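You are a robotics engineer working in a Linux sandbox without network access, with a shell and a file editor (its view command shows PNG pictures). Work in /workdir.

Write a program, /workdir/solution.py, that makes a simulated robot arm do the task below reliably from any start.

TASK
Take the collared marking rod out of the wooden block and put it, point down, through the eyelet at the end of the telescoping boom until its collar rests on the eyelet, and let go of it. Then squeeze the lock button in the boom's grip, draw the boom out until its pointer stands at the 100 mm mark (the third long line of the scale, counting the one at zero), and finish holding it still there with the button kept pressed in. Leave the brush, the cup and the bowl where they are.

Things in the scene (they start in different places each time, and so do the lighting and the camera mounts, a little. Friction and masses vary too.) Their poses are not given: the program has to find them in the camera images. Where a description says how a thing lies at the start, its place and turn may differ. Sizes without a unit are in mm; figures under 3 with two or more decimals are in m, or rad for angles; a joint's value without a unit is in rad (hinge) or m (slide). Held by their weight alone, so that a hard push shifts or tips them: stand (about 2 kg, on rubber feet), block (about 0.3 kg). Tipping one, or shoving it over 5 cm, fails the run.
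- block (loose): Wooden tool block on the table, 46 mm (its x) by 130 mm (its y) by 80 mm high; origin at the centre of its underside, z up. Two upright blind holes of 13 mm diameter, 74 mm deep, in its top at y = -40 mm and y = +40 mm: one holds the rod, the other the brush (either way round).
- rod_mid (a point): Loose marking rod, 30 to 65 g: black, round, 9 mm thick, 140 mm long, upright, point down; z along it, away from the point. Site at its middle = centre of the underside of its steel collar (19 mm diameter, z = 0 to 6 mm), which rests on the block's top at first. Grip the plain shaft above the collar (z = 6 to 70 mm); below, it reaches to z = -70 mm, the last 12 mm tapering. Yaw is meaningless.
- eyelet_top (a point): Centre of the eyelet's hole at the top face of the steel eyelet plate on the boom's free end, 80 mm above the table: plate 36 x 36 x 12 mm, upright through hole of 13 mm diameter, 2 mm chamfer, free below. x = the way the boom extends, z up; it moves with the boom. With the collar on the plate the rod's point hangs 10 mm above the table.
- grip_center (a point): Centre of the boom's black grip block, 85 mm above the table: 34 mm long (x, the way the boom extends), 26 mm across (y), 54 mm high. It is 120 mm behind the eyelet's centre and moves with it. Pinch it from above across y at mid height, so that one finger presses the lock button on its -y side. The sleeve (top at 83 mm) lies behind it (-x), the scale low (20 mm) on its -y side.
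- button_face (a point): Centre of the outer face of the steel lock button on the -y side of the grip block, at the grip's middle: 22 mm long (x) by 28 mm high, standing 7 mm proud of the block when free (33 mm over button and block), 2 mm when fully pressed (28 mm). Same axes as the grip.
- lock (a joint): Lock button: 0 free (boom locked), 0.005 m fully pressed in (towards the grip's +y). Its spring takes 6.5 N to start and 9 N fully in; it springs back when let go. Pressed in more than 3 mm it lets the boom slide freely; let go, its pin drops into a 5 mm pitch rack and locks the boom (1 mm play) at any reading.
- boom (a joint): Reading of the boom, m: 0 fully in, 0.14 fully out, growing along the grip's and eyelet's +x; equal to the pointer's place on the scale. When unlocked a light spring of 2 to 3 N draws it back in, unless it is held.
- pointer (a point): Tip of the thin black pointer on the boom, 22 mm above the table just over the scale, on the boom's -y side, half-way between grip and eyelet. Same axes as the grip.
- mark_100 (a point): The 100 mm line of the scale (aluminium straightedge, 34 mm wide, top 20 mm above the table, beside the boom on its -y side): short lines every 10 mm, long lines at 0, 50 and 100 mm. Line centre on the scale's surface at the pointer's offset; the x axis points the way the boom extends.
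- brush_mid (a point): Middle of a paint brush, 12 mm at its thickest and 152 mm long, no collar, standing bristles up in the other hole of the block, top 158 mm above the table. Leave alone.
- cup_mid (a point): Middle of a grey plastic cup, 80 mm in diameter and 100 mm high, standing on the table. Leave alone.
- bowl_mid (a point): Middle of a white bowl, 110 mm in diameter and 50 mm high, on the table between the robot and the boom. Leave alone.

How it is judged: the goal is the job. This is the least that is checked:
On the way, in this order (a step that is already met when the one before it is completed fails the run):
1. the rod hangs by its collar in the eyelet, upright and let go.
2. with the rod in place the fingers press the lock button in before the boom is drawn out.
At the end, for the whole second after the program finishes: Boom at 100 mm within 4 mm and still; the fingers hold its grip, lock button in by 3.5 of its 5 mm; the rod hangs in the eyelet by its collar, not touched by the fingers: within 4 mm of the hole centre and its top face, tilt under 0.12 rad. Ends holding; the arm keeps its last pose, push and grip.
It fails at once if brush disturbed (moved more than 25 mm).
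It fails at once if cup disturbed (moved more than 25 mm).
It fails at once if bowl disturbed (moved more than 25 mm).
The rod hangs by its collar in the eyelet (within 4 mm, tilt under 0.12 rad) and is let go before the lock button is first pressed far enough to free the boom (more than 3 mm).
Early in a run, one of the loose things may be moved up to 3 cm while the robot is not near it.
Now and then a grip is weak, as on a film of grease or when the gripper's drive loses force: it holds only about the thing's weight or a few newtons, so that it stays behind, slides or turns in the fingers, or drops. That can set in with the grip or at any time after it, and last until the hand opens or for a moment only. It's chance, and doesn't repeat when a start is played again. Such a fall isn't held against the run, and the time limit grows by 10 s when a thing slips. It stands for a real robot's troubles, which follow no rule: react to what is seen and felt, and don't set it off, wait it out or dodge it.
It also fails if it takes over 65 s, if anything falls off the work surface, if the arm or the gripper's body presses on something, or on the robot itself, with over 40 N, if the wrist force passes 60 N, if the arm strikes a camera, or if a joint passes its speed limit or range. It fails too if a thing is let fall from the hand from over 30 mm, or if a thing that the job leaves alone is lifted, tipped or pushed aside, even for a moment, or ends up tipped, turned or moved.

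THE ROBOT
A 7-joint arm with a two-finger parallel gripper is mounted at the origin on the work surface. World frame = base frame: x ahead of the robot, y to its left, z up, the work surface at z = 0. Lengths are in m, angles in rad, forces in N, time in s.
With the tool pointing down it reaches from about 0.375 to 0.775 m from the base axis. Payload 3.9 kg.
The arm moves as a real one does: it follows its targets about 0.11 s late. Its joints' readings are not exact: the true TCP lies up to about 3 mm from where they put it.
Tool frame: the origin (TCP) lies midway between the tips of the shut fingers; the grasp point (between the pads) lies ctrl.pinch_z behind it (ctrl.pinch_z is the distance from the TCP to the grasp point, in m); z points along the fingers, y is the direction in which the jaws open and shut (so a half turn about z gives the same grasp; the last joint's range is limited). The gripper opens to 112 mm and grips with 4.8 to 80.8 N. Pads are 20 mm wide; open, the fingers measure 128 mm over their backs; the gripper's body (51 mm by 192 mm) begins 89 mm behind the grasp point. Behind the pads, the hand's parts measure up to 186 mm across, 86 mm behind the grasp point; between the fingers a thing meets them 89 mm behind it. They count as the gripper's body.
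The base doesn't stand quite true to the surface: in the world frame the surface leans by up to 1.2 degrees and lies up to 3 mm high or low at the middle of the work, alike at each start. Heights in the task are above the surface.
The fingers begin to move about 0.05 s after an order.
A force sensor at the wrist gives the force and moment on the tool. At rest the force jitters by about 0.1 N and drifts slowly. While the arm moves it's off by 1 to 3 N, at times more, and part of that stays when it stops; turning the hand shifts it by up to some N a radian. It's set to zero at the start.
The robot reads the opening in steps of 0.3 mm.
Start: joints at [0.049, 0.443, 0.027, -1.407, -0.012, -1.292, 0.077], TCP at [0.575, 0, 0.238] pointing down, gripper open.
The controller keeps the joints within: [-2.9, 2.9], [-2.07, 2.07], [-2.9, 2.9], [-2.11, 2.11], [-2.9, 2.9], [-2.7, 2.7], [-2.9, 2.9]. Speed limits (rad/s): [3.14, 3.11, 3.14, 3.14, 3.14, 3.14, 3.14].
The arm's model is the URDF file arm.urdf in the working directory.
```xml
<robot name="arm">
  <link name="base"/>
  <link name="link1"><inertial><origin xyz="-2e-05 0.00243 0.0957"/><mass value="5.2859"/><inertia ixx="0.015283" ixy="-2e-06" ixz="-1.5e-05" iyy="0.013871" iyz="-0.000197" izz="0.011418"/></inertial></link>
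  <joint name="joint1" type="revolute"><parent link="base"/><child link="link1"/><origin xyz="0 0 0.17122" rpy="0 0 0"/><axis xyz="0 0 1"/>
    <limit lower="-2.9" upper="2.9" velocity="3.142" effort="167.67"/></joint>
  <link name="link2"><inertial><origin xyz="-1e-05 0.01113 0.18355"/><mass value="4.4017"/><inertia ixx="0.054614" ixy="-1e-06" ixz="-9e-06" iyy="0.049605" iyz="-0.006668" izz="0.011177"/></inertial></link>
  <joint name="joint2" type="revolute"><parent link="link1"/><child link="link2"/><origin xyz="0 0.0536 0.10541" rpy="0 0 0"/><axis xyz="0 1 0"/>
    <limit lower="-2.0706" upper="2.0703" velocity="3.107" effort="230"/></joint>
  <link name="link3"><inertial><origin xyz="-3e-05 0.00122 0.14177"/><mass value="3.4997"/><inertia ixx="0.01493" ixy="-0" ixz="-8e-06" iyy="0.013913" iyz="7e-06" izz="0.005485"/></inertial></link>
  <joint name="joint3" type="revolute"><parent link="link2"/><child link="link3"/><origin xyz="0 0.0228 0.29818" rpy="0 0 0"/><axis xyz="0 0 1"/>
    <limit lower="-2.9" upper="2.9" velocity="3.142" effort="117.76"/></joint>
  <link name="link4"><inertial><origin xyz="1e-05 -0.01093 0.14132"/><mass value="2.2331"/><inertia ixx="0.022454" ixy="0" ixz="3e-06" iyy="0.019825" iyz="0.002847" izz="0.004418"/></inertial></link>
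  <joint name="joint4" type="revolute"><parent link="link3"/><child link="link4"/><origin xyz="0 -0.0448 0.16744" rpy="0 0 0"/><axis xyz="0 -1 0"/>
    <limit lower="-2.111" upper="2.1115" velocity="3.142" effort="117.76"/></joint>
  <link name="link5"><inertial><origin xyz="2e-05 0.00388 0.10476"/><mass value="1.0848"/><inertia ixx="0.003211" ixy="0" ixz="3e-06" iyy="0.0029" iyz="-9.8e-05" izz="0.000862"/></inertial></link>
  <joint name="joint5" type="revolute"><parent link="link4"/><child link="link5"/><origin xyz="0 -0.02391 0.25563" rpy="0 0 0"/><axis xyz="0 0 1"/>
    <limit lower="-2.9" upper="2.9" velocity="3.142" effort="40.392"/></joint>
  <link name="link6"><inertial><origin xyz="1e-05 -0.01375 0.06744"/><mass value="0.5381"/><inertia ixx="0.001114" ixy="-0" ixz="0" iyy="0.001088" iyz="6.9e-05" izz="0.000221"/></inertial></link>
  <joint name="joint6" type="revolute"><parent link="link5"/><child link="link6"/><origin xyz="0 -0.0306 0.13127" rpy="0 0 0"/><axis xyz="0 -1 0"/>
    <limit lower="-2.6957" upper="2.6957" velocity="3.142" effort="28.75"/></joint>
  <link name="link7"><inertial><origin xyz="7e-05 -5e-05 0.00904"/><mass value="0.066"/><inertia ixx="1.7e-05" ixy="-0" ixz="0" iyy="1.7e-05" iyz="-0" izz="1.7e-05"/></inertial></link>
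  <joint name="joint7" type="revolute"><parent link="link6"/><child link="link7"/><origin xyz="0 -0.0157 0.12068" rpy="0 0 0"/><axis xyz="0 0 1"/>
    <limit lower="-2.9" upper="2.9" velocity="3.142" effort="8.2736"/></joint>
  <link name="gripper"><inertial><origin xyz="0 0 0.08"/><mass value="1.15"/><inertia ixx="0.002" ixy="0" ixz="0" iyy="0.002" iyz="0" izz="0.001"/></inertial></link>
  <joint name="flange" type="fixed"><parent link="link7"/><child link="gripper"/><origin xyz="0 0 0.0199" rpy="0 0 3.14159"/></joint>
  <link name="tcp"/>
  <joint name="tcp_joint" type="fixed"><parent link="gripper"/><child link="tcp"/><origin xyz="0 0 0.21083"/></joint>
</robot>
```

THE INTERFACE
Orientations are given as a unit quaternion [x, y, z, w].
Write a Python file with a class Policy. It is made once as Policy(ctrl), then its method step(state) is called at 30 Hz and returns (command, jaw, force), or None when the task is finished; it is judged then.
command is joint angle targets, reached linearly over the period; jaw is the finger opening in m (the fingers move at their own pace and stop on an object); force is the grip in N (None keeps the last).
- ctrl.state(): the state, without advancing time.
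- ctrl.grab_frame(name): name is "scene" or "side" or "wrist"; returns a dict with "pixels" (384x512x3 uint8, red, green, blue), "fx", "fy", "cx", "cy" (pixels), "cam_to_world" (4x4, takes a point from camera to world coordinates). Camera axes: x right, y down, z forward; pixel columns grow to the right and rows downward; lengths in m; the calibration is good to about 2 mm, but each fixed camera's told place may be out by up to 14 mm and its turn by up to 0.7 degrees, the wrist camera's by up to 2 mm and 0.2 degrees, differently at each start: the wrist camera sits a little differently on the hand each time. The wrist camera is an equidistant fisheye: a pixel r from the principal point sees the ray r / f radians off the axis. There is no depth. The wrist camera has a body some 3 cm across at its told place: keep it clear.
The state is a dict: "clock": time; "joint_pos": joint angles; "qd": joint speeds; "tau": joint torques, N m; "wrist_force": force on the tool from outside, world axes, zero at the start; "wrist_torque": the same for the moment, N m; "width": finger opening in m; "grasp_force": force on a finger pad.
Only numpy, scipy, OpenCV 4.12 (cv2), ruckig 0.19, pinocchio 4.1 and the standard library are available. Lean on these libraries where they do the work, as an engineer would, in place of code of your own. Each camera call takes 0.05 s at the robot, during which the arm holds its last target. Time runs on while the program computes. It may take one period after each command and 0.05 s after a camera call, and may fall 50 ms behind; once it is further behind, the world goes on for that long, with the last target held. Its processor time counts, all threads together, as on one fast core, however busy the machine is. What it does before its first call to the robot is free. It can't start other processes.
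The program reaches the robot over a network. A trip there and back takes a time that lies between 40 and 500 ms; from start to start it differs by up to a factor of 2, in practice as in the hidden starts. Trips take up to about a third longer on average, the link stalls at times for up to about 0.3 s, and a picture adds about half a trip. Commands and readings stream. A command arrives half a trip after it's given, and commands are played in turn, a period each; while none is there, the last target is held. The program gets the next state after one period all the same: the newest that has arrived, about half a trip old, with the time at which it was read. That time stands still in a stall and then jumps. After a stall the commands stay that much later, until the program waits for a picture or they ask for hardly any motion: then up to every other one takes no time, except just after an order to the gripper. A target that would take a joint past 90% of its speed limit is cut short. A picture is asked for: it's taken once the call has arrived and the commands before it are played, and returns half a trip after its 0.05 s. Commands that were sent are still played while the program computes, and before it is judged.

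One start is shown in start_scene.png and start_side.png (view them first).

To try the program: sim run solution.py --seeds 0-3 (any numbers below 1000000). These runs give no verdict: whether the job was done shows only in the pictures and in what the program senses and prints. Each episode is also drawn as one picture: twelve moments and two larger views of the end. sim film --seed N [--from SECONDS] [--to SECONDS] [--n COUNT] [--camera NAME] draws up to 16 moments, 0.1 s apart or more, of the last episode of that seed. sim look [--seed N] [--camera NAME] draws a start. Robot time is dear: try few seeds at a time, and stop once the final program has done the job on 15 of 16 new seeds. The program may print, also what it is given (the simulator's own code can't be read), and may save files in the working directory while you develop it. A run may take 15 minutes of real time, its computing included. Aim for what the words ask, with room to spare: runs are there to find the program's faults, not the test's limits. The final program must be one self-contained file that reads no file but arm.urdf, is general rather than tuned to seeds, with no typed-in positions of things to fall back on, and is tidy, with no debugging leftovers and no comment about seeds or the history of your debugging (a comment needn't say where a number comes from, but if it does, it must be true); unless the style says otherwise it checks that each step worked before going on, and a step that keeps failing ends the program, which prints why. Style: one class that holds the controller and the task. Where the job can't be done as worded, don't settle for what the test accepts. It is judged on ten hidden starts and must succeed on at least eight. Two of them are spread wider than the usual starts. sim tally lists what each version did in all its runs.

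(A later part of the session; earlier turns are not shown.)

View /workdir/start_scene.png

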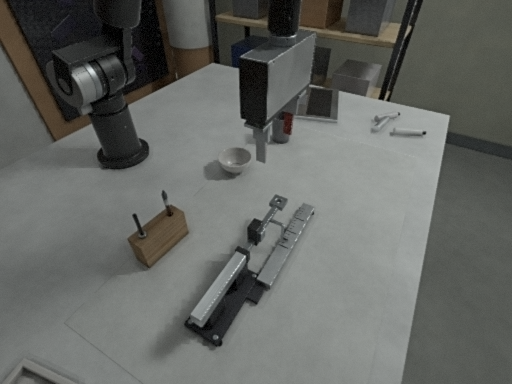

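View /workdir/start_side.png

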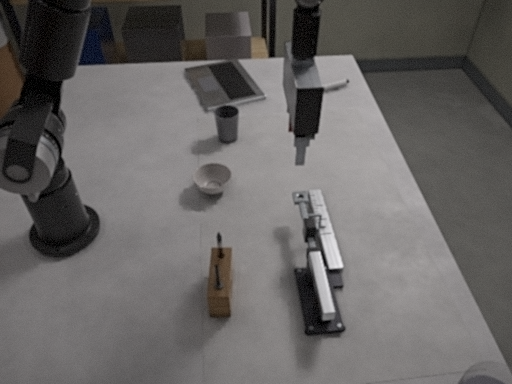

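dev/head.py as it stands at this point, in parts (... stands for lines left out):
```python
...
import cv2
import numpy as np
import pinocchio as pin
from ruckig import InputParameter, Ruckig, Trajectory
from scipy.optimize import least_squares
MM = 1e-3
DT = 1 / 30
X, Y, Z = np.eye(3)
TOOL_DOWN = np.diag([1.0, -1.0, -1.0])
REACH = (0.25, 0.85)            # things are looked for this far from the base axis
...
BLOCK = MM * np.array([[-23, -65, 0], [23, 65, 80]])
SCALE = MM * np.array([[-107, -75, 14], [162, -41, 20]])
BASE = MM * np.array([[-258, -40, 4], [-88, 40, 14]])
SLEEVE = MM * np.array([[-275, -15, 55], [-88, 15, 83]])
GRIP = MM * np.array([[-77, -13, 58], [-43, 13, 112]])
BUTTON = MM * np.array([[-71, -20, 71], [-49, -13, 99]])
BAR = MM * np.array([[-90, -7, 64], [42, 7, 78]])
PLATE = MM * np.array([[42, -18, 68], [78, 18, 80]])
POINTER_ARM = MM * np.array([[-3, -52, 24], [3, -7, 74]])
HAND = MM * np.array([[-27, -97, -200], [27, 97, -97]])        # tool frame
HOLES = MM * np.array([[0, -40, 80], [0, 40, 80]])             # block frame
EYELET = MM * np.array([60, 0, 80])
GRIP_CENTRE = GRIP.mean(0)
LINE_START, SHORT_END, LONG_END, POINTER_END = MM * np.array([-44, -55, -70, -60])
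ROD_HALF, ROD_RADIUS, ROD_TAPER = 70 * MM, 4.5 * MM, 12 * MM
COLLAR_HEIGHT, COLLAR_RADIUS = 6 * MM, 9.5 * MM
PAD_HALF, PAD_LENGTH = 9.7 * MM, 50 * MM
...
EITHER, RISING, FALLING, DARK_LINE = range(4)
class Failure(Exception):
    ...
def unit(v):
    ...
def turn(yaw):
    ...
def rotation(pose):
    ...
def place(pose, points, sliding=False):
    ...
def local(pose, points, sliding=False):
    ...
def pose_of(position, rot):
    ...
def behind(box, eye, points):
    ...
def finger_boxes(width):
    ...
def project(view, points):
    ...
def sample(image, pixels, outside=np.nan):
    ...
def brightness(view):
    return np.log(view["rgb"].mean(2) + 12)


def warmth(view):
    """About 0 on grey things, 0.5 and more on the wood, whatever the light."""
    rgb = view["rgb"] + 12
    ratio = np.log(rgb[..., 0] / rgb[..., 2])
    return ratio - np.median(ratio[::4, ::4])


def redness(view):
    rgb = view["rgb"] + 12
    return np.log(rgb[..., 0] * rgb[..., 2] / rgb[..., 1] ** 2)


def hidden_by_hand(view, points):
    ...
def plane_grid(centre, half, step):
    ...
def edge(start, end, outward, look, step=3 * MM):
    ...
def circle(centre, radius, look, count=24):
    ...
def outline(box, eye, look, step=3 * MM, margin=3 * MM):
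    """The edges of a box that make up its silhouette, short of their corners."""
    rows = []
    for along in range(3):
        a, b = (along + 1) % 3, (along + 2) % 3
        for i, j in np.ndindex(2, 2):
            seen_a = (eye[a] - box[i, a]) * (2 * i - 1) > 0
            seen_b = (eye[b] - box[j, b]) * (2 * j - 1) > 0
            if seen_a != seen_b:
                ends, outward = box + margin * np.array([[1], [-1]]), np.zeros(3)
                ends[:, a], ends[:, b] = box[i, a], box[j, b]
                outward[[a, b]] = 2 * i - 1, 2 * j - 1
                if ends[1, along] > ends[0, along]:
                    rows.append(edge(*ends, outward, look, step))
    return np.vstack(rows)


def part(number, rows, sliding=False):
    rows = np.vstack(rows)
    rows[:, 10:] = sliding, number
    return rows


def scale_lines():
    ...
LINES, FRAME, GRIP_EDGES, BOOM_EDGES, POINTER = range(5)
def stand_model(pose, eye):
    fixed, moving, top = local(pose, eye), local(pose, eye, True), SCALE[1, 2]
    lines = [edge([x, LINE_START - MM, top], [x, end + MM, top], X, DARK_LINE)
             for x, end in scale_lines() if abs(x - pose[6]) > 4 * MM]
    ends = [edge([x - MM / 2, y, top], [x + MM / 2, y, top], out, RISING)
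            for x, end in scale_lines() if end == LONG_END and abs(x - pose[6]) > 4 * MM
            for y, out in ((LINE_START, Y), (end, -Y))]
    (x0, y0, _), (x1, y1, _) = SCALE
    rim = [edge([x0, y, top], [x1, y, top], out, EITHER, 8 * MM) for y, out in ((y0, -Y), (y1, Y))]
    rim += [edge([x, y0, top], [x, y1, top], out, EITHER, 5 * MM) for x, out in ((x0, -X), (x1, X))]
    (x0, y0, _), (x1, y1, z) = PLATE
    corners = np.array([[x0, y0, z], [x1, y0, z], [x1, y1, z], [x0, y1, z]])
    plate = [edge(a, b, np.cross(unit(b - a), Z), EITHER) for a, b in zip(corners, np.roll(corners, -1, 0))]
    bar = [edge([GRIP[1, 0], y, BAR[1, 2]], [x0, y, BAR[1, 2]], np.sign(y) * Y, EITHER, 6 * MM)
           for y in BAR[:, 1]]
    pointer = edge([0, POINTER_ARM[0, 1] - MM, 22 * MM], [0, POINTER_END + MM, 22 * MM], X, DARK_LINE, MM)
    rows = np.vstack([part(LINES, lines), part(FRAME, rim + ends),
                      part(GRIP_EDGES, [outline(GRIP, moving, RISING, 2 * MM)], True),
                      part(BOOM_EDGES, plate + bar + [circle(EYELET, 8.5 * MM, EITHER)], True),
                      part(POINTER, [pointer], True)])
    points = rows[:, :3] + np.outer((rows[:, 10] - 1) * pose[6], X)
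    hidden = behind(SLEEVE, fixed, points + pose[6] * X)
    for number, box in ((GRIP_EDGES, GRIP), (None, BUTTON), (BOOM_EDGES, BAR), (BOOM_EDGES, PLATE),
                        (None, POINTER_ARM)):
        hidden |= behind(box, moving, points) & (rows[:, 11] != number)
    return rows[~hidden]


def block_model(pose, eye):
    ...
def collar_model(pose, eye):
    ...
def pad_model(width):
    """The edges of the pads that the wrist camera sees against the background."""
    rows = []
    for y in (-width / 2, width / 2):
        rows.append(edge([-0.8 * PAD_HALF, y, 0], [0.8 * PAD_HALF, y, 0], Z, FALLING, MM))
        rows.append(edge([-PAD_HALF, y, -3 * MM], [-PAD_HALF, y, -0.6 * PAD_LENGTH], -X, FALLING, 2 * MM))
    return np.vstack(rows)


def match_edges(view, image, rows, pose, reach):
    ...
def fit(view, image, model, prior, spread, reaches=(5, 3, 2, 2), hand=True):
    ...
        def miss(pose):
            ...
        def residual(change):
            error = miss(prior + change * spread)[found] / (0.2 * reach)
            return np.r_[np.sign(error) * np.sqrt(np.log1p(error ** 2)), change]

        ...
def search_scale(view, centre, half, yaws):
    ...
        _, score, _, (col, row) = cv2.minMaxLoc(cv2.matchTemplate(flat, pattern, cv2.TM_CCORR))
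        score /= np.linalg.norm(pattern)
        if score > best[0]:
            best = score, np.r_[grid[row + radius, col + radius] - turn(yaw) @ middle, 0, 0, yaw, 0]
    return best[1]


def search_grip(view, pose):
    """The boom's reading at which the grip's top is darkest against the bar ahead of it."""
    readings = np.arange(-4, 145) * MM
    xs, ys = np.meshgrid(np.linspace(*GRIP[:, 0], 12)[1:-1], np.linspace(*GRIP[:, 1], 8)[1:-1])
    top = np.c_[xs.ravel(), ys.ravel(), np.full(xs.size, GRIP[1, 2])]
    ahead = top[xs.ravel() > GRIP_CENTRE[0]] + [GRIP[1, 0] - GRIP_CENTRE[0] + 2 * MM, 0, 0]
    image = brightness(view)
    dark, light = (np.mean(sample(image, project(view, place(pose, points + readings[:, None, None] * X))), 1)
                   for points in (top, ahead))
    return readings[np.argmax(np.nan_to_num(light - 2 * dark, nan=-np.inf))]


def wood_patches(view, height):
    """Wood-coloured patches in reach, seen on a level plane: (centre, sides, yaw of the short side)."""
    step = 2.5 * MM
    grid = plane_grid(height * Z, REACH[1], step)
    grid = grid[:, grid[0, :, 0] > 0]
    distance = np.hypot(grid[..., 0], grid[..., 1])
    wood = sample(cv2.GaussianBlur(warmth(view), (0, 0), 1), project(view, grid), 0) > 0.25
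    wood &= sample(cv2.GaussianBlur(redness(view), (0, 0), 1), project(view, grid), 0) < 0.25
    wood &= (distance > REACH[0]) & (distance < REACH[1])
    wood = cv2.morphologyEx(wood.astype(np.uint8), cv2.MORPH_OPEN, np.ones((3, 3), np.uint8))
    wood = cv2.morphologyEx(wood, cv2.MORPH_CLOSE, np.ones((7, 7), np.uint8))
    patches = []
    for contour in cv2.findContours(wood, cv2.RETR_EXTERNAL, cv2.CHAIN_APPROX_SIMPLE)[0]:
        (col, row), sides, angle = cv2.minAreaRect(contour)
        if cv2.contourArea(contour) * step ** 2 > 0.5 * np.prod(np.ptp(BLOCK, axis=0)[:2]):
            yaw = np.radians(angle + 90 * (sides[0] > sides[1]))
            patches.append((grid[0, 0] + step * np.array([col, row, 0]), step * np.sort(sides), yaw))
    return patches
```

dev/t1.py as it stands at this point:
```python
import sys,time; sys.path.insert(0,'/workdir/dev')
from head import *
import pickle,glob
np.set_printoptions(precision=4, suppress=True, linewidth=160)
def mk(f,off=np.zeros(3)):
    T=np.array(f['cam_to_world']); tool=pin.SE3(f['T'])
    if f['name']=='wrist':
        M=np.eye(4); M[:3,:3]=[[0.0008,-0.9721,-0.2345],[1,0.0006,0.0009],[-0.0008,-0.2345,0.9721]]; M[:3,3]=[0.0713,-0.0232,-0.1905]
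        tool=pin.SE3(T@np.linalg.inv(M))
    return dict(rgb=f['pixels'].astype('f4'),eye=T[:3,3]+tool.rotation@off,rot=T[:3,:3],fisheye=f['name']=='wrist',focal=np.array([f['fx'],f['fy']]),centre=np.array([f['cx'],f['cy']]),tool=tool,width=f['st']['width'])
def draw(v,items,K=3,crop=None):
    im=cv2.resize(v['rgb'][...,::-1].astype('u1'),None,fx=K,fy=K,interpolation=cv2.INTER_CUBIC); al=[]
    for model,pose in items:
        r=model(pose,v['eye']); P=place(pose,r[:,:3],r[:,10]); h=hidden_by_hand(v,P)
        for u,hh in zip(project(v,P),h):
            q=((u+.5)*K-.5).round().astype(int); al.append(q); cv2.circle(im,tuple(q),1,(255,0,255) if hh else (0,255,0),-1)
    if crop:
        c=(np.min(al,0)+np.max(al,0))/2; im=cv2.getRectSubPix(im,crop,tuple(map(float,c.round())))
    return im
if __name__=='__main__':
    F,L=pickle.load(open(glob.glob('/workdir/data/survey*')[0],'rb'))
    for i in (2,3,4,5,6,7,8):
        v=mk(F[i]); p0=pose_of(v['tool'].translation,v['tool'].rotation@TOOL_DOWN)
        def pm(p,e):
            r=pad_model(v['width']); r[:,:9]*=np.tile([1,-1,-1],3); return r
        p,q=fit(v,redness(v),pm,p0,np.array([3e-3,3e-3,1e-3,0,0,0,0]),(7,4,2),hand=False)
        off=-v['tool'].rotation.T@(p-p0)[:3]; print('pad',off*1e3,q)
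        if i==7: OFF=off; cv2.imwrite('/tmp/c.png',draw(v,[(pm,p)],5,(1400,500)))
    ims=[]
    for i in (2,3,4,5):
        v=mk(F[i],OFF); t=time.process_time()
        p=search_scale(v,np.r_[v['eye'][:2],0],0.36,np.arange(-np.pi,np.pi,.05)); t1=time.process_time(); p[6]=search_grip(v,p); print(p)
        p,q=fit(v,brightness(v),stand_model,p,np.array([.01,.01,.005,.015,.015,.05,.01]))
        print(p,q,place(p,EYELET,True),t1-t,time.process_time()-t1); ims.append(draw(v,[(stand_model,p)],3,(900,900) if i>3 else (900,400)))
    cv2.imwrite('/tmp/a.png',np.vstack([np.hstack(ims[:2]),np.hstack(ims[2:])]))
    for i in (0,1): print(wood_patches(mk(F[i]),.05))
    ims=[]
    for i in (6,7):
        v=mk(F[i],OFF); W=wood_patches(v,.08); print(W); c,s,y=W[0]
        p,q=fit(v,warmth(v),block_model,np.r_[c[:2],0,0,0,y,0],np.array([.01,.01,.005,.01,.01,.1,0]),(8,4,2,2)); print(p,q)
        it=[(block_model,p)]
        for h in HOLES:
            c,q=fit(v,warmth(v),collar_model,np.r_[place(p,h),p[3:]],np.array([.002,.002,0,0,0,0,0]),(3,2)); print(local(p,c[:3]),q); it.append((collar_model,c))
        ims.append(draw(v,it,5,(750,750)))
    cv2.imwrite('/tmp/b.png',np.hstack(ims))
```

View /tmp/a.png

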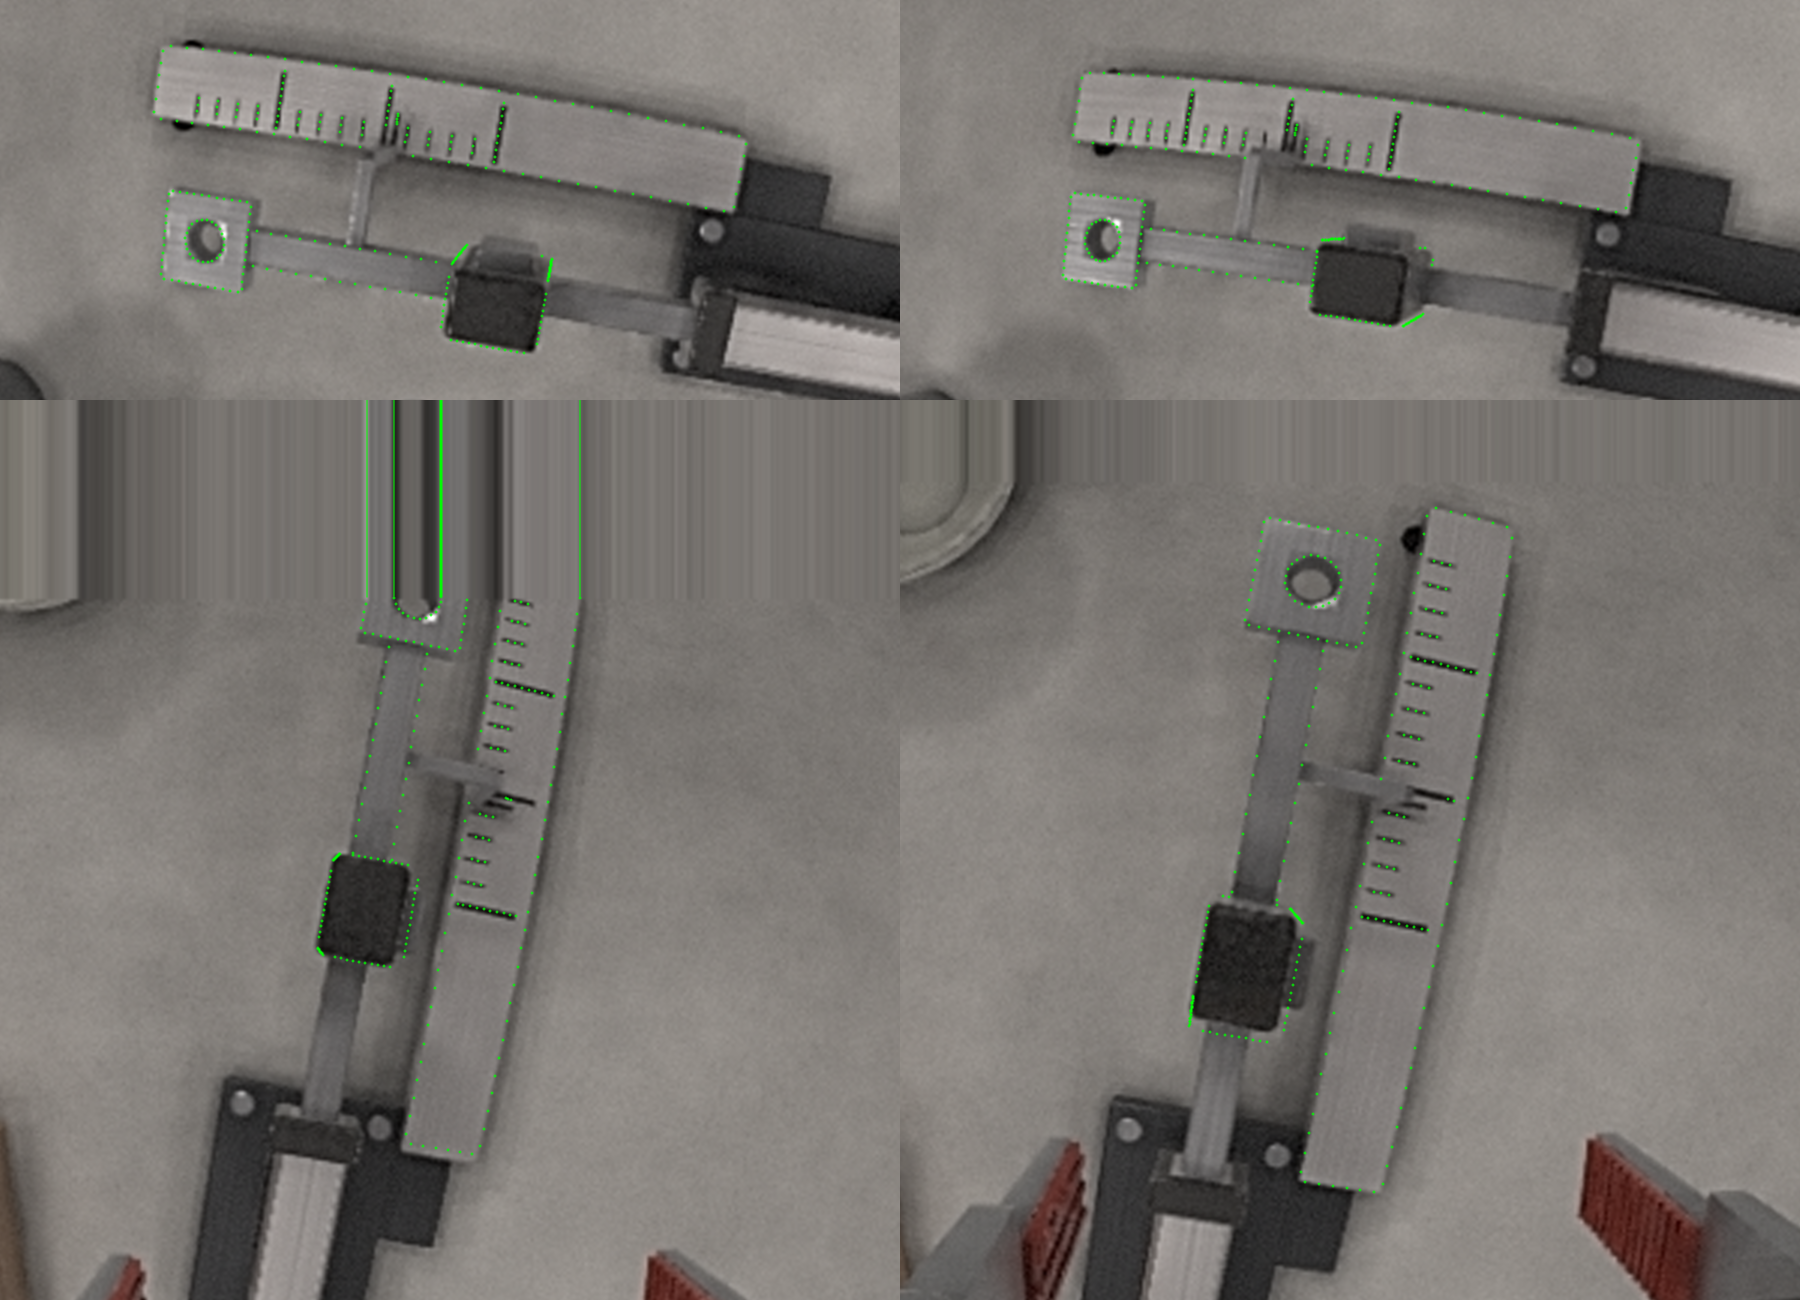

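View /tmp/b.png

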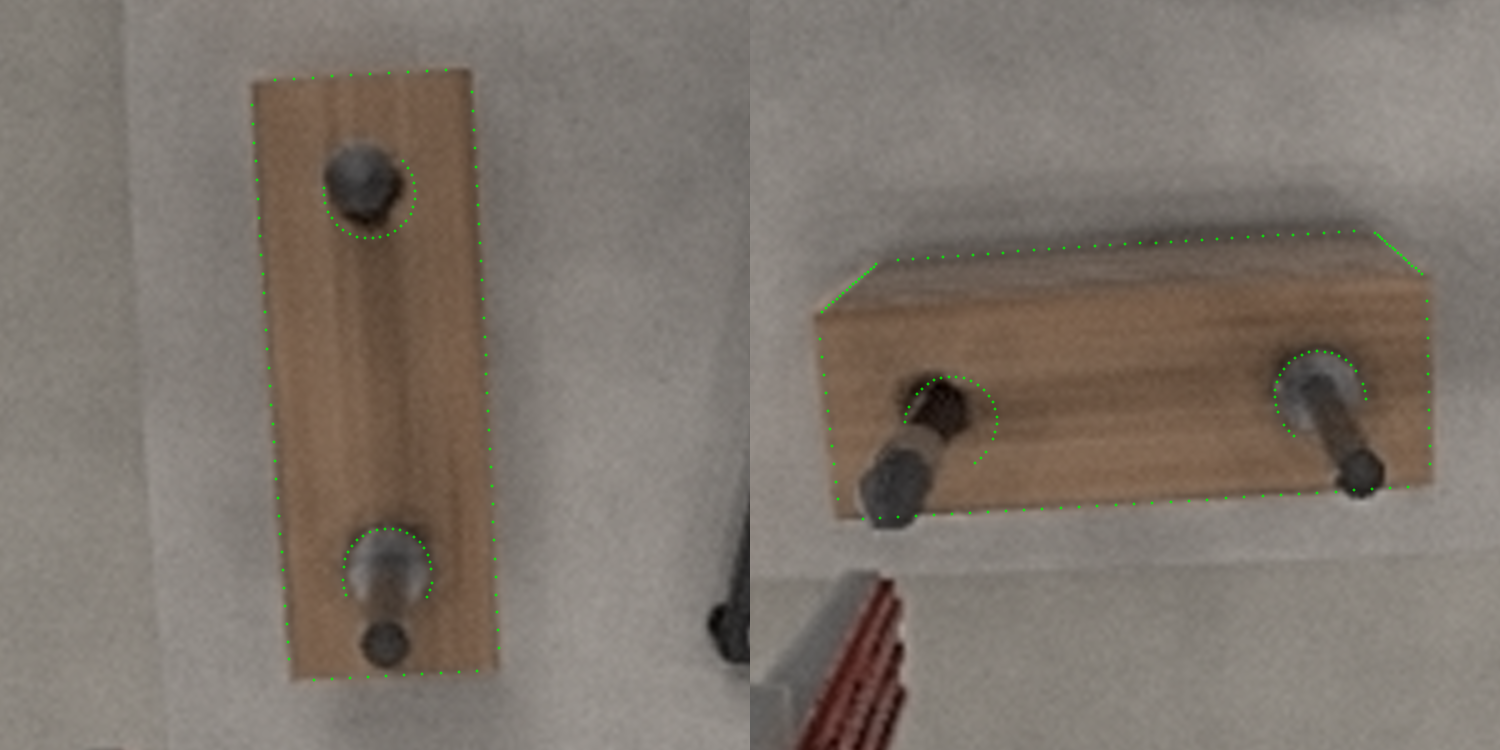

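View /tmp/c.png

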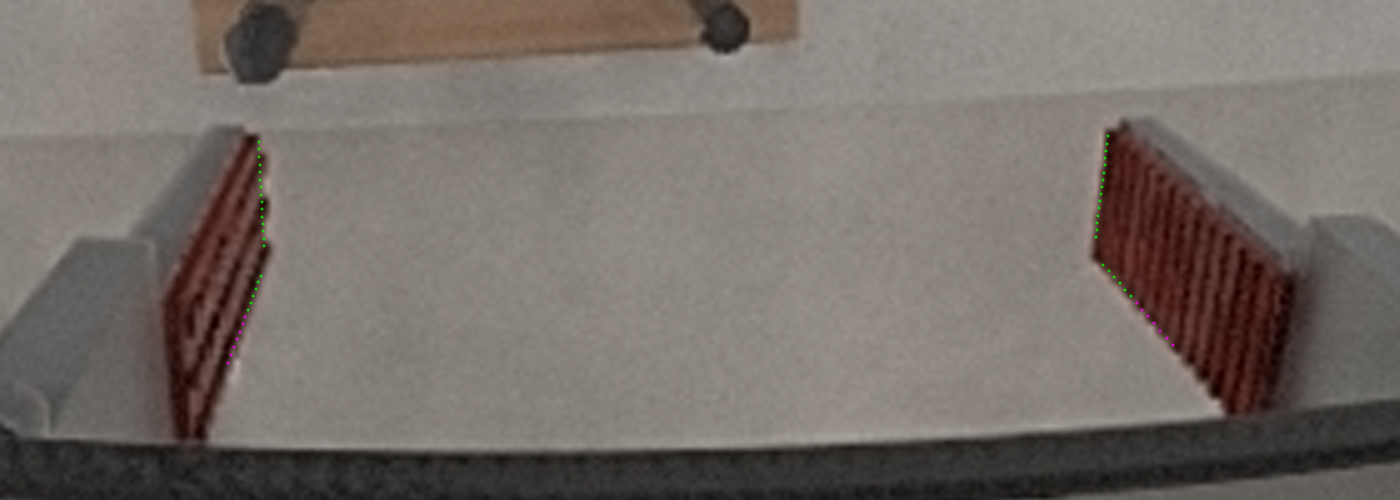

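```bash
cd /workdir; python - <<'EOF'
s=open('dev/head.py').read()
def rep(a,b):
    global s
    assert a in s,a
    s=s.replace(a,b)
rep('''    return np.log(view["rgb"].mean(2) + 12)''','''    """Grey level, as a share of that of the table."""
    grey = view["rgb"].mean(2)
    return grey / np.median(grey[:len(grey) // 2:4, ::4])''')
rep('''    rgb = view["rgb"] + 12
    ratio = np.log(rgb[..., 0] / rgb[..., 2])
    return ratio - np.median(ratio[::4, ::4])''','''    rgb = view["rgb"] + 12
    ratio = rgb[..., 0] / rgb[..., 2]
    return 1.3 * (1 - np.median(ratio[::4, ::4]) / ratio)''')
rep('''def part(number''','''def top_face(box, look, step=3 * MM, margin=2 * MM):
    (x0, y0, _), (x1, y1, z) = box
    corners = np.array([[x0, y0, z], [x1, y0, z], [x1, y1, z], [x0, y1, z]])
    return np.vstack([edge(a + margin * unit(b - a), b - margin * unit(b - a), np.cross(unit(b - a), Z), look, step)
                      for a, b in zip(corners, np.roll(corners, -1, 0))])


def part(number''')
a=s.index('    (x0, y0, _), (x1, y1, _) = SCALE'); b=s.index('    pointer = edge(')
s=s[:a]+'''    bar = [edge([GRIP[1, 0], y, BAR[1, 2]], [PLATE[0, 0], y, BAR[1, 2]], np.sign(y) * Y, EITHER, 6 * MM)
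           for y in BAR[:, 1]]
    eyelet = [top_face(PLATE, EITHER), circle(EYELET, 8.5 * MM, EITHER)]
'''+s[b:]
rep('part(FRAME, rim + ends)','part(FRAME, ends + [top_face(SCALE, EITHER, 7 * MM)])')
rep('[outline(GRIP, moving, RISING, 2 * MM)]','[top_face(GRIP, RISING, 2 * MM, 4 * MM)]')
rep('plate + bar + [circle(EYELET, 8.5 * MM, EITHER)]','bar + eyelet')
a=s.index('def search_grip'); b=s.index('def wood_patches')
s=s[:a]+'''def search_grip(view, pose):
    """The boom's reading at which the grip's top is dark and the eyelet's plate is not."""
    readings = np.arange(-4, 145) * MM
    rim = top_face(GRIP, RISING, 3 * MM, 4 * MM)
    image = brightness(view)

    def seen(points):
        points = place(pose, points + readings[:, None, None] * X)
        hidden = hidden_by_hand(view, points.reshape(-1, 3)).reshape(points.shape[:2])
        return np.where(hidden, np.nan, sample(image, project(view, points)))

    inside, outside = (seen(rim[:, :3] + side * 1.5 * MM * rim[:, 6:9]) for side in (-1, 1))
    contrast = np.log((outside + 0.1) / (inside + 0.1)) + 0.5 - inside
    return readings[np.argmax(np.nansum(contrast, 1))]


'''+s[b:]
rep("0.2 * reach","0.15 * reach")
rep('''        rows.append(edge([-0.8 * PAD_HALF, y, 0], [0.8 * PAD_HALF, y, 0], Z, FALLING, MM))
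        rows.append(edge([-PAD_HALF, y, -3 * MM], [-PAD_HALF, y, -0.6 * PAD_LENGTH], -X, FALLING, 2 * MM))''','''        rows.append(edge([-0.8 * PAD_HALF, y, 0], [0.8 * PAD_HALF, y, 0], Z, RISING, MM))
        rows.append(edge([-PAD_HALF, y, -3 * MM], [-PAD_HALF, y, -0.6 * PAD_LENGTH], -X, RISING, 2 * MM))''')
rep('''    return np.vstack(rows)


def match_edges''','''    rows = np.vstack(rows)
    rows[:, :9] *= np.tile(np.diag(TOOL_DOWN), 3)
    return rows


def match_edges''')
rep('''against the background."""''','''against the background,
    in the tool's frame turned so that z is up."""''')
open('dev/head.py','w').write(s)
EOF
cat > dev/body.py <<'EOF'


# ---------------------------------------------------------------------- the task

GOAL = 100 * MM
OPEN, OPEN_FOR_ROD, OPEN_FOR_GRIP = 112 * MM, 40 * MM, 56 * MM
FREE_WIDTH, PRESSED_WIDTH = 33 * MM, 28 * MM
ROD_FORCE, GRIP_FORCE = 25.0, 30.0
CLEAR = 185 * MM                # fingertips at this height pass over everything
BRUSH_CLEARANCE = 45 * MM
ROD_HOLD = 21 * MM              # height of the fingertips over the collar's underside
CARRY = 130 * MM                # height of the rod's point while it is carried


class Policy:
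    def __init__(self, ctrl):
        self.ctrl = ctrl
        self.model = pin.buildModelFromUrdf("arm.urdf")
        self.data = self.model.createData()
        self.tcp = self.model.getFrameId("tcp")
        self.state = self.joints = self.target = None
        self.jaw, self.force = OPEN, ROD_FORCE
        self.forces = []
        self.mount = None               # the wrist camera's told pose in the tool frame
        self.eye_offset = np.zeros(3)   # how far it really is from there
        self.stand = self.block = None
        self.script = self.run()

    def step(self, state):
        self.state = state
        self.forces = self.forces[-3:] + [np.array(state["wrist_force"])]
        try:
            next(self.script)
        except StopIteration:
            return None
        except Failure as failure:
            self.say(f"giving up: {failure}")
            return None
        return self.joints, self.jaw, self.force

    def say(self, text):
        print(f"{self.state['clock']:5.1f} s  {text}")

    # ------------------------------------------------------------------ arm and hand

    def forward(self, joints):
        pin.framesForwardKinematics(self.model, self.data, np.asarray(joints, float))
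        return self.data.oMf[self.tcp].copy()

    def solve(self, goal, joints, rounds=4):
        """Joint angles near the given ones for a tool pose, or None if there are none."""
        low, high = self.model.lowerPositionLimit + 0.03, self.model.upperPositionLimit - 0.03
        for _ in range(rounds + 1):
            now = self.forward(joints)
            error = np.r_[goal.translation - now.translation, pin.log3(goal.rotation @ now.rotation.T)]
            if np.abs(error).max() < 1e-6:
                break
            jacobian = pin.computeFrameJacobian(self.model, self.data, joints, self.tcp, pin.LOCAL_WORLD_ALIGNED)
            jacobian = jacobian * [1, 1, 0.2, 1, 1, 1, 1]           # keeps the elbow up
            change = jacobian.T @ np.linalg.solve(jacobian @ jacobian.T + 1e-5 * np.eye(6), error)
            joints = np.clip(joints + change * [1, 1, 0.2, 1, 1, 1, 1], low, high)
        return joints if np.abs(error).max() < 2 * MM else None

    def command(self, goal):
        joints = self.solve(goal, self.joints)
        if joints is None:
            raise Failure("a pose that the task needs is out of reach")
        self.joints, self.target = joints, goal

    def tool(self):
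        return self.forward(self.state["joint_pos"])

    def felt(self):
        return np.mean(self.forces, 0)

    def path(self, position, rot, speed, acceleration):
        """Tool poses, one per period, on a straight line from the present target."""
        start = self.target
        shift = position - start.translation
        spin = np.zeros(3) if rot is None else pin.log3(rot @ start.rotation.T)
        length, angle = np.linalg.norm(shift) + 1e-4, np.linalg.norm(spin) + 1e-4
        request, profile = InputParameter(1), Trajectory(1)
        request.current_position, request.target_position = [0.0], [1.0]
        request.max_velocity = [min(speed / length, 1.5 / angle)]
        request.max_acceleration = [min(acceleration / length, 4.0 / angle)]
        request.max_jerk = [7 * request.max_acceleration[0]]
        Ruckig(1).calculate(request, profile)
        for time in np.arange(DT, profile.duration + DT, DT):
            share = profile.at_time(min(time, profile.duration))[0][0]
            yield pin.SE3(pin.exp3(share * spin) @ start.rotation, start.translation + share * shift)

    def move(self, position, rot=None, speed=0.3, acceleration=0.9, limit=20.0, until=None):
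        """Move the tool. Stops and returns False on a push over the limit or when told to."""
        zero = self.felt()
        for goal in self.path(position, rot, speed, acceleration):
            if np.linalg.norm(self.felt() - zero) > limit:
                yield from self.move(self.tool().translation, limit=np.inf)
                return False
            if until and until():
                return False
            self.command(goal)
            yield
        return True

    def travel(self, position, rot=None, **options):
        """Move through what should be free space."""
        if not (yield from self.move(position, rot, **options)):
            raise Failure("the hand ran into something")

    def rise(self, height):
        position = self.target.translation
        if position[2] < height - MM:
            yield from self.travel(np.r_[position[:2], height])

    def wait(self, seconds):
        for _ in range(round(seconds / DT)):
            yield

    def settle(self):
        """Wait until the arm has caught up with its target."""
        for _ in range(round(1.0 / DT)):
            lag = np.linalg.norm(self.tool().translation - self.target.translation)
            if lag < 1.5 * MM and np.abs(self.state["qd"]).max() < 0.02:
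                return
            yield

    def set_jaw(self, opening, force=None):
        """Order an opening and wait until the fingers have reached it or are stopped."""
        self.jaw, self.force = opening, force or self.force
        widths = []
        while abs(self.state["width"] - opening) > MM and len(widths) < 2.0 / DT:
            widths.append(self.state["width"])
            if len(widths) > 0.4 / DT and np.ptp(widths[-5:]) < 0.4 * MM and self.state["grasp_force"] > 1:
                return
            yield

    # ------------------------------------------------------------------ seeing

    def picture(self, name="wrist"):
        frame = self.ctrl.grab_frame(name)
        camera = pin.SE3(np.array(frame["cam_to_world"], float))
        view = {"rgb": np.asarray(frame["pixels"], np.float32), "fisheye": name == "wrist",
                "focal": np.array([frame["fx"], frame["fy"]]), "centre": np.array([frame["cx"], frame["cy"]]),
                "eye": camera.translation.copy(), "rot": camera.rotation.copy(), "width": self.state["width"]}
        if name == "wrist":
            if self.mount is None:
                self.mount = self.tool().actInv(camera)
            view["tool"] = camera * self.mount.inverse()
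            view["eye"] += view["tool"].rotation @ self.eye_offset
        return view

    def look(self):
        yield from self.settle()
        return self.picture()

    def look_from(self, point, height, rot):
        """Take a wrist picture from straight over a point, with the fingertips at a height."""
        position = point[:2] - (rot @ self.mount.translation)[:2]
        distance = np.linalg.norm(position)
        yield from self.rise(min(height, CLEAR))
        yield from self.travel(np.r_[position * np.clip(distance, 0.38, 0.75) / distance, height], rot)
        return (yield from self.look())

    def calibrate(self, view):
        """Correct the wrist camera's place by where it sees the pads."""
        tool = view["tool"]
        told = pose_of(tool.translation, tool.rotation @ TOOL_DOWN)
        green = view["rgb"][..., 1] / np.median(view["rgb"][..., 1])
        seen, quality = fit(view, green, lambda *_: pad_model(view["width"]), told,
                            MM * np.array([3, 3, 0.3, 0, 0, 0, 0]), (7, 4, 2), hand=False)
        if quality[0] > 0.6:
            shift = tool.rotation.T @ (told - seen)[:3]
            self.eye_offset += shift
            view["eye"] += tool.rotation @ shift
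        self.say(f"offset {self.eye_offset * 1e3} {quality}")

    def hand_for_stand(self):
        """Hand orientation with the jaws across the boom and the camera towards the eyelet."""
        return turn(self.stand[5]) @ TOOL_DOWN

    def see_stand(self, view, need_boom=True):
        """Update the stand's pose and the boom's reading. Returns whether that worked."""
        image = brightness(view)
        spread = np.array([0.01, 0.01, 0.004, 0.008, 0.008, 0.05, 0.01])
        for pose in self.stand_guesses(view):
            pose[6] = search_grip(view, pose)
            pose, quality = fit(view, image, stand_model, pose, spread)
            self.say(f"stand {pose} {quality}")
            if quality[LINES] > 0.7 and quality[FRAME] > 0.5 and (not need_boom or quality[BOOM_EDGES] > 0.5):
                self.stand = pose
                return True
        return False

    def stand_guesses(self, view):
        if self.stand is not None:
            yield self.stand.copy()
            centre = np.r_[place(self.stand, SCALE.mean(0))[:2], self.stand[2]]
            yield search_scale(view, centre, 0.2, self.stand[5] + np.arange(-0.3, 0.31, 0.03))
        yield search_scale(view, np.r_[view["eye"][:2], 0], 0.4, np.arange(-np.pi, np.pi, 0.05))

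    def find_stand(self, view):
        """Find the stand in the first picture, or else by looking around."""
        for bearing in (0, -0.5, 0.5):
            if self.see_stand(view, need_boom=False):
                return
            view = yield from self.look_from(turn(bearing) @ X * np.mean(REACH), 0.28, turn(bearing) @ TOOL_DOWN)
        if not self.see_stand(view, need_boom=False):
            raise Failure("the scale of the boom is nowhere to be seen")

    def see_block(self, view):
        """Update the block's pose. Returns whether that worked."""
        spread = np.array([0.01, 0.01, 0.003, 0.005, 0.005, 0.1, 0])
        guesses = [np.r_[centre[:2], 0, 0, 0, yaw, 0] for centre, _, yaw in wood_patches(view, BLOCK[1, 2])]
        for guess in guesses:
            pose, quality = fit(view, warmth(view), block_model, guess, spread, (10, 5, 2, 2))
            self.say(f"block {pose} {quality}")
            if quality[0] > 0.65:
                self.block = pose
                return True
        return False

    def collar_in(self, view, hole):
        """Share of the collar's place around a hole, on the camera's side, that is not wood."""
        towards = unit((local(self.block, view["eye"]) - hole)[:2])
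        ring = circle(hole + 3 * MM * Z, 7.5 * MM, EITHER, 36)
        points = place(self.block, ring[ring[:, 6:8] @ towards > -0.2, :3])
        wood = place(self.block, circle(hole, 15 * MM, EITHER)[:, :3])
        ring, wood = (sample(warmth(view), project(view, p)[None]) for p in (points, wood))
        return 1 - np.nanmean(ring) / np.nanmedian(wood)

    def find_block(self):
        """Bring the wrist camera over the block. Returns its picture."""
        for name in ("side", "scene"):
            patches = wood_patches(self.picture(name), BLOCK[1, 2] / 2)
            self.say(f"{patches}")
            for centre, _, _ in sorted(patches, key=lambda patch: abs(patch[1][1] - 0.18)):
                for _ in range(2):
                    view = yield from self.look_from(centre, CLEAR + 10 * MM, self.hand_for_stand())
                    if not self.see_block(view):
                        break
                    centre = self.block[:3]
                    if np.linalg.norm((view["eye"] - centre)[:2]) < 25 * MM:
                        return view
                else:
                    return view
        raise Failure("the wooden block is nowhere to be seen")

    # ------------------------------------------------------------------ the rod

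    def take_from_block(self):
        """Lift the rod out of the block. Returns its pose in the tool frame, or None."""
        self.jaw = OPEN_FOR_ROD
        view = yield from self.find_block()
        collars = [self.collar_in(view, hole) for hole in HOLES]
        self.say(f"collars {collars}")
        hole, brush = place(self.block, HOLES[np.argsort(collars)[::-1]])
        yield from self.travel(np.r_[hole[:2], self.block[2] + 0.175])
        view = yield from self.look()
        self.see_block(view)
        hole = min(place(self.block, HOLES), key=lambda point: np.linalg.norm(point - hole))
        rod, quality = fit(view, warmth(view), collar_model, np.r_[hole, self.block[3:]],
                           MM * np.array([1.5, 1.5, 0, 0, 0, 0, 0]), (3, 2))
        self.say(f"rod {rod} {quality} {rod[:3] - hole}")
        if not (yield from self.move(place(rod, ROD_HOLD * Z), speed=0.12, limit=8)):
            return None
        yield from self.settle()
        yield from self.set_jaw(0.0, ROD_FORCE)
        self.picture()
        held = self.tool().actInv(pin.SE3(rotation(rod), rod[:3]))
        held = pin.SE3(held.rotation, held.translation * [1, 0, 1])
        self.say(f"held {held.translation} {self.state['width']}")
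        rise = CARRY + ROD_HALF - HOLES[0, 2]
        yield from self.travel(self.target.translation + rise * Z, speed=0.2)
        goal = place(self.stand, EYELET + MM * np.array([-65, 40, 0]), True)
        here = self.target.translation
        way = unit((goal - here) * [1, 1, 0])
        ahead, aside = (brush - here) @ way, (brush - here) @ np.cross(Z, way)
        if ahead > 0 and abs(aside) < BRUSH_CLEARANCE:
            yield from self.travel(np.r_[(brush - np.sign(aside) * 1.3 * BRUSH_CLEARANCE * np.cross(Z, way))[:2], here[2]])
        yield from self.travel(np.r_[goal[:2], here[2]])
        return held

    def hang(self, held):
        view = yield from self.look()
        if not self.see_stand(view):
            raise Failure("no stand")
        rot = self.hand_for_stand()
        eyelet = place(self.stand, EYELET, True)
        seat = eyelet - rot @ held.translation
        yield from self.travel(seat + (ROD_HALF + 12 * MM) * Z, rot)
        yield from self.look()
        self.say("insert")
        yield from self.move(seat + 8 * MM * Z, speed=0.07, limit=5)
        self.say("seat")
        touched = not (yield from self.move(seat - 6 * MM * Z, speed=0.012, limit=2.5))
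        self.say(f"touched {touched} {self.tool().translation - seat}")
        yield from self.look()
        yield from self.set_jaw(OPEN_FOR_ROD)
        yield from self.rise(self.stand[2] + 0.17)

    # ------------------------------------------------------------------ the boom

    def draw_boom(self):
        self.jaw = OPEN_FOR_GRIP
        rot = self.hand_for_stand()
        above = place(self.stand, GRIP_CENTRE + 15 * MM * X, True)
        yield from self.travel(np.r_[above[:2], self.stand[2] + 0.165], rot)
        view = yield from self.look()
        if not self.see_stand(view):
            raise Failure("no stand")
        rot = rotation(self.stand) @ TOOL_DOWN
        along, across, up = rotation(self.stand).T
        tips = place(self.stand, GRIP_CENTRE, True) - self.ctrl.pinch_z * up
        free, pressed = (tips - (width - np.ptp(GRIP[:, 1])) / 2 * across for width in (FREE_WIDTH, PRESSED_WIDTH))
        yield from self.travel(free + 55 * MM * up, rot)
        yield from self.move(free, speed=0.1, limit=8)
        yield from self.look()
        self.force = GRIP_FORCE
        yield from self.set_jaw(FREE_WIDTH + 3 * MM)
        for share in np.linspace(-0.6, 1, 24):
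            self.jaw = FREE_WIDTH + share * (PRESSED_WIDTH - FREE_WIDTH)
            self.command(pin.SE3(rot, free + np.clip(share + 0.1, 0, 1) * (pressed - free)))
            yield
        yield from self.set_jaw(PRESSED_WIDTH - 10 * MM)
        view = yield from self.look()
        self.see_stand(view)
        for _ in range(2):
            yield from self.move(self.target.translation + (GOAL - self.stand[6]) * along, speed=0.06, acceleration=0.25)
            yield from self.wait(0.3)
            view = yield from self.look()
            self.see_stand(view)

    def run(self):
        self.joints = np.array(self.state["joint_pos"], float)
        self.target = self.tool()
        view = self.picture()
        self.calibrate(view)
        yield from self.find_stand(view)
        held = yield from self.take_from_block()
        yield from self.hang(held)
        yield from self.draw_boom()
EOF
cat > dev/wrap.py <<'EOF'


import pickle, time as _t
np.set_printoptions(precision=4, suppress=True, linewidth=160)
_Base = Policy
class Policy(_Base):
    def __init__(s, ctrl):
        super().__init__(ctrl); s._v=[]; s._l=[]; s._n=f'data/run_{int(_t.time()*10)%10**7}.pkl'; print(s._n)
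    def picture(s, name='wrist'):
        v=super().picture(name); w=dict(v); w['rgb']=v['rgb'].astype('u1'); w['eye']=v['eye'].copy(); w['t']=s.state['clock']; w['name']=name
        w['off']=s.eye_offset.copy(); w['stand']=s.stand; w['block']=s.block
        if 'tool' in w: w['tool']=v['tool'].homogeneous
        s._v.append(w); return v
    def step(s, st):
        try: r=super().step(st)
        except Exception:
            import traceback; print(traceback.format_exc()); r=None
        s._l.append((st['clock'],*s.tool().translation,*s.target.translation,*st['wrist_force'],st['width'],s.jaw,st['grasp_force'],*st['wrist_torque']))
        if r is None or (st['clock']>63 and len(s._l)%30==0): pickle.dump((s._v,np.array(s._l)),open(s._n,'wb'))
        return r
EOF
cat > dev/u2.py <<'EOF'
import sys,time; sys.path.insert(0,'/workdir/dev')
from dev import *
import pickle,glob,os
def runs(): return sorted(glob.glob('/workdir/data/run_*'),key=os.path.getmtime)
def load(i):
    V,L=pickle.load(open(runs()[i] if isinstance(i,int) else i,'rb'))
    for v in V:
        v['rgb']=v['rgb'].astype('f4')
        if 'tool' in v: v['tool']=pin.SE3(v['tool'])
    return V,L
def draw(v,items,K=3,crop=None):
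    im=cv2.resize(v['rgb'][...,::-1].astype('u1'),None,fx=K,fy=K,interpolation=cv2.INTER_CUBIC); al=[]
    for model,pose in items:
        r=model(pose,v['eye']); P=place(pose,r[:,:3],r[:,10]); h=hidden_by_hand(v,P) if 'tool' in v else 0*P[:,0]
        for u,hh in zip(project(v,P),h):
            q=((u+.5)*K-.5).round().astype(int); al.append(q); cv2.circle(im,tuple(q),1,(255,0,255) if hh else (0,255,0),-1)
    if crop:
        c=(np.min(al,0)+np.max(al,0))/2; im=cv2.getRectSubPix(im,crop,tuple(map(float,c.round())))
    return im
def tile(I,n,f='/tmp/a.png'):
    I=list(I); I+= [0*I[0]]*(-len(I)%n)
    cv2.imwrite(f,np.vstack([np.hstack(I[i:i+n]) for i in range(0,len(I),n)]))
def sheet(V,f='/tmp/a.png',n=4):
    tile([cv2.putText(v['rgb'][...,::-1].astype('u1').copy(),f"{i} t={v['t']:.1f}",(5,375),0,.6,(0,255,255),1) for i,v in enumerate(V)],n,f)
def trace(L,a,b,k=2):
    for r in L[(L[:,0]>a)&(L[:,0]<b)][::k]: print(f"{r[0]:.2f}",(r[1:4]*1e3).round(1),((r[1:4]-r[4:7])*1e3).round(1),r[7:10].round(1),round(r[10]*1e3,1),round(r[11]*1e3,1),round(r[12],1))
EOF
cat dev/head.py dev/body.py dev/wrap.py > dev/dev.py; time sim run dev/dev.py --seeds 1-1
```

```text
seed 1: ran (23.0 s, 0.77 s of it while the program computed)
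  peaks (forces smoothed over 0.04 s; joint_speed as a share of its limit): {'wrist_N': 15.79, 'joint_speed': 0.63}
  printed:
    data/run_2163321.pkl
      0.0 s  offset [0.909  1.0241 0.654 ] [0.9286 0.     0.     0.     0.    ]
      0.0 s  stand [0.5915 0.0099 0.0034 0.0064 0.0053 1.4802 0.0498] [1.     0.9048 0.9762 0.7717 1.    ]
      0.0 s  [(array([ 0.4226, -0.149 ,  0.04  ]), array([0.0533, 0.1903]), np.float64(2.972491511749686))]
      2.3 s  block [ 0.4209 -0.1443  0.0045 -0.0011 -0.0001  2.9462  0.    ] [0.9268 0.     0.     0.     0.    ]
      2.3 s  collars [np.float32(-0.017576218), np.float32(0.8573679)]
      3.3 s  block [ 0.4217 -0.144  -0.0004 -0.0055  0.0007  2.947   0.    ] [0.9153 0.     0.     0.     0.    ]
      3.3 s  rod [ 0.4144 -0.1848  0.0798 -0.0055  0.0007  2.947   0.    ] [0.9583 0.     0.     0.     0.    ] [ 0.0003 -0.002   0.    ]
      5.0 s  held [-0.0006 -0.      0.0209] 0.008204000000000001
      8.2 s  stand [0.5867 0.0135 0.0009 0.0054 0.0053 1.4305 0.0542] [0.0566 0.4531 0.25   0.163  0.    ]
      8.2 s  stand [ 0.617  -0.0012  0.0028 -0.0056 -0.0041  1.4757  0.0494] [1.     0.9355 0.381  0.7826 0.25  ]
      9.3 s  insert
     10.7 s  seat
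     11.7 s  touched True [0.0001 0.0007 0.0012]
     14.0 s  stand [ 0.6169 -0.0011  0.0031 -0.0019 -0.0079  1.4774  0.0501] [1.     0.8955 0.9762 0.8261 0.    ]
     18.3 s  stand [ 0.6167 -0.0006  0.0053 -0.0043  0.0022  1.4786  0.0579] [0.9825 0.8387 0.5769 0.6049 0.    ]
     20.1 s  stand [ 0.6149  0.0009  0.0054 -0.0004  0.0064  1.4773  0.1001] [0.9804 0.898  0.2143 0.4921 0.    ]
     20.1 s  stand [ 0.615   0.0009  0.0052 -0.0025  0.0037  1.476   0.0947] [0.9804 0.8846 0.2    0.4932 0.    ]
     20.1 s  stand [ 0.615   0.001   0.0051 -0.0054  0.0011  1.4742  0.0868] [0.9649 0.8545 0.3077 0.5976 0.    ]
     21.6 s  stand [0.6147 0.0013 0.0052 0.     0.0045 1.4778 0.107 ] [0.9434 0.86   0.2    0.5417 0.    ]
seed 1 drawn, picture: /workdir/pics/film_2_1.png
1 run

real	0m59.381s
user	0m0.064s
sys	0m0.017s
```

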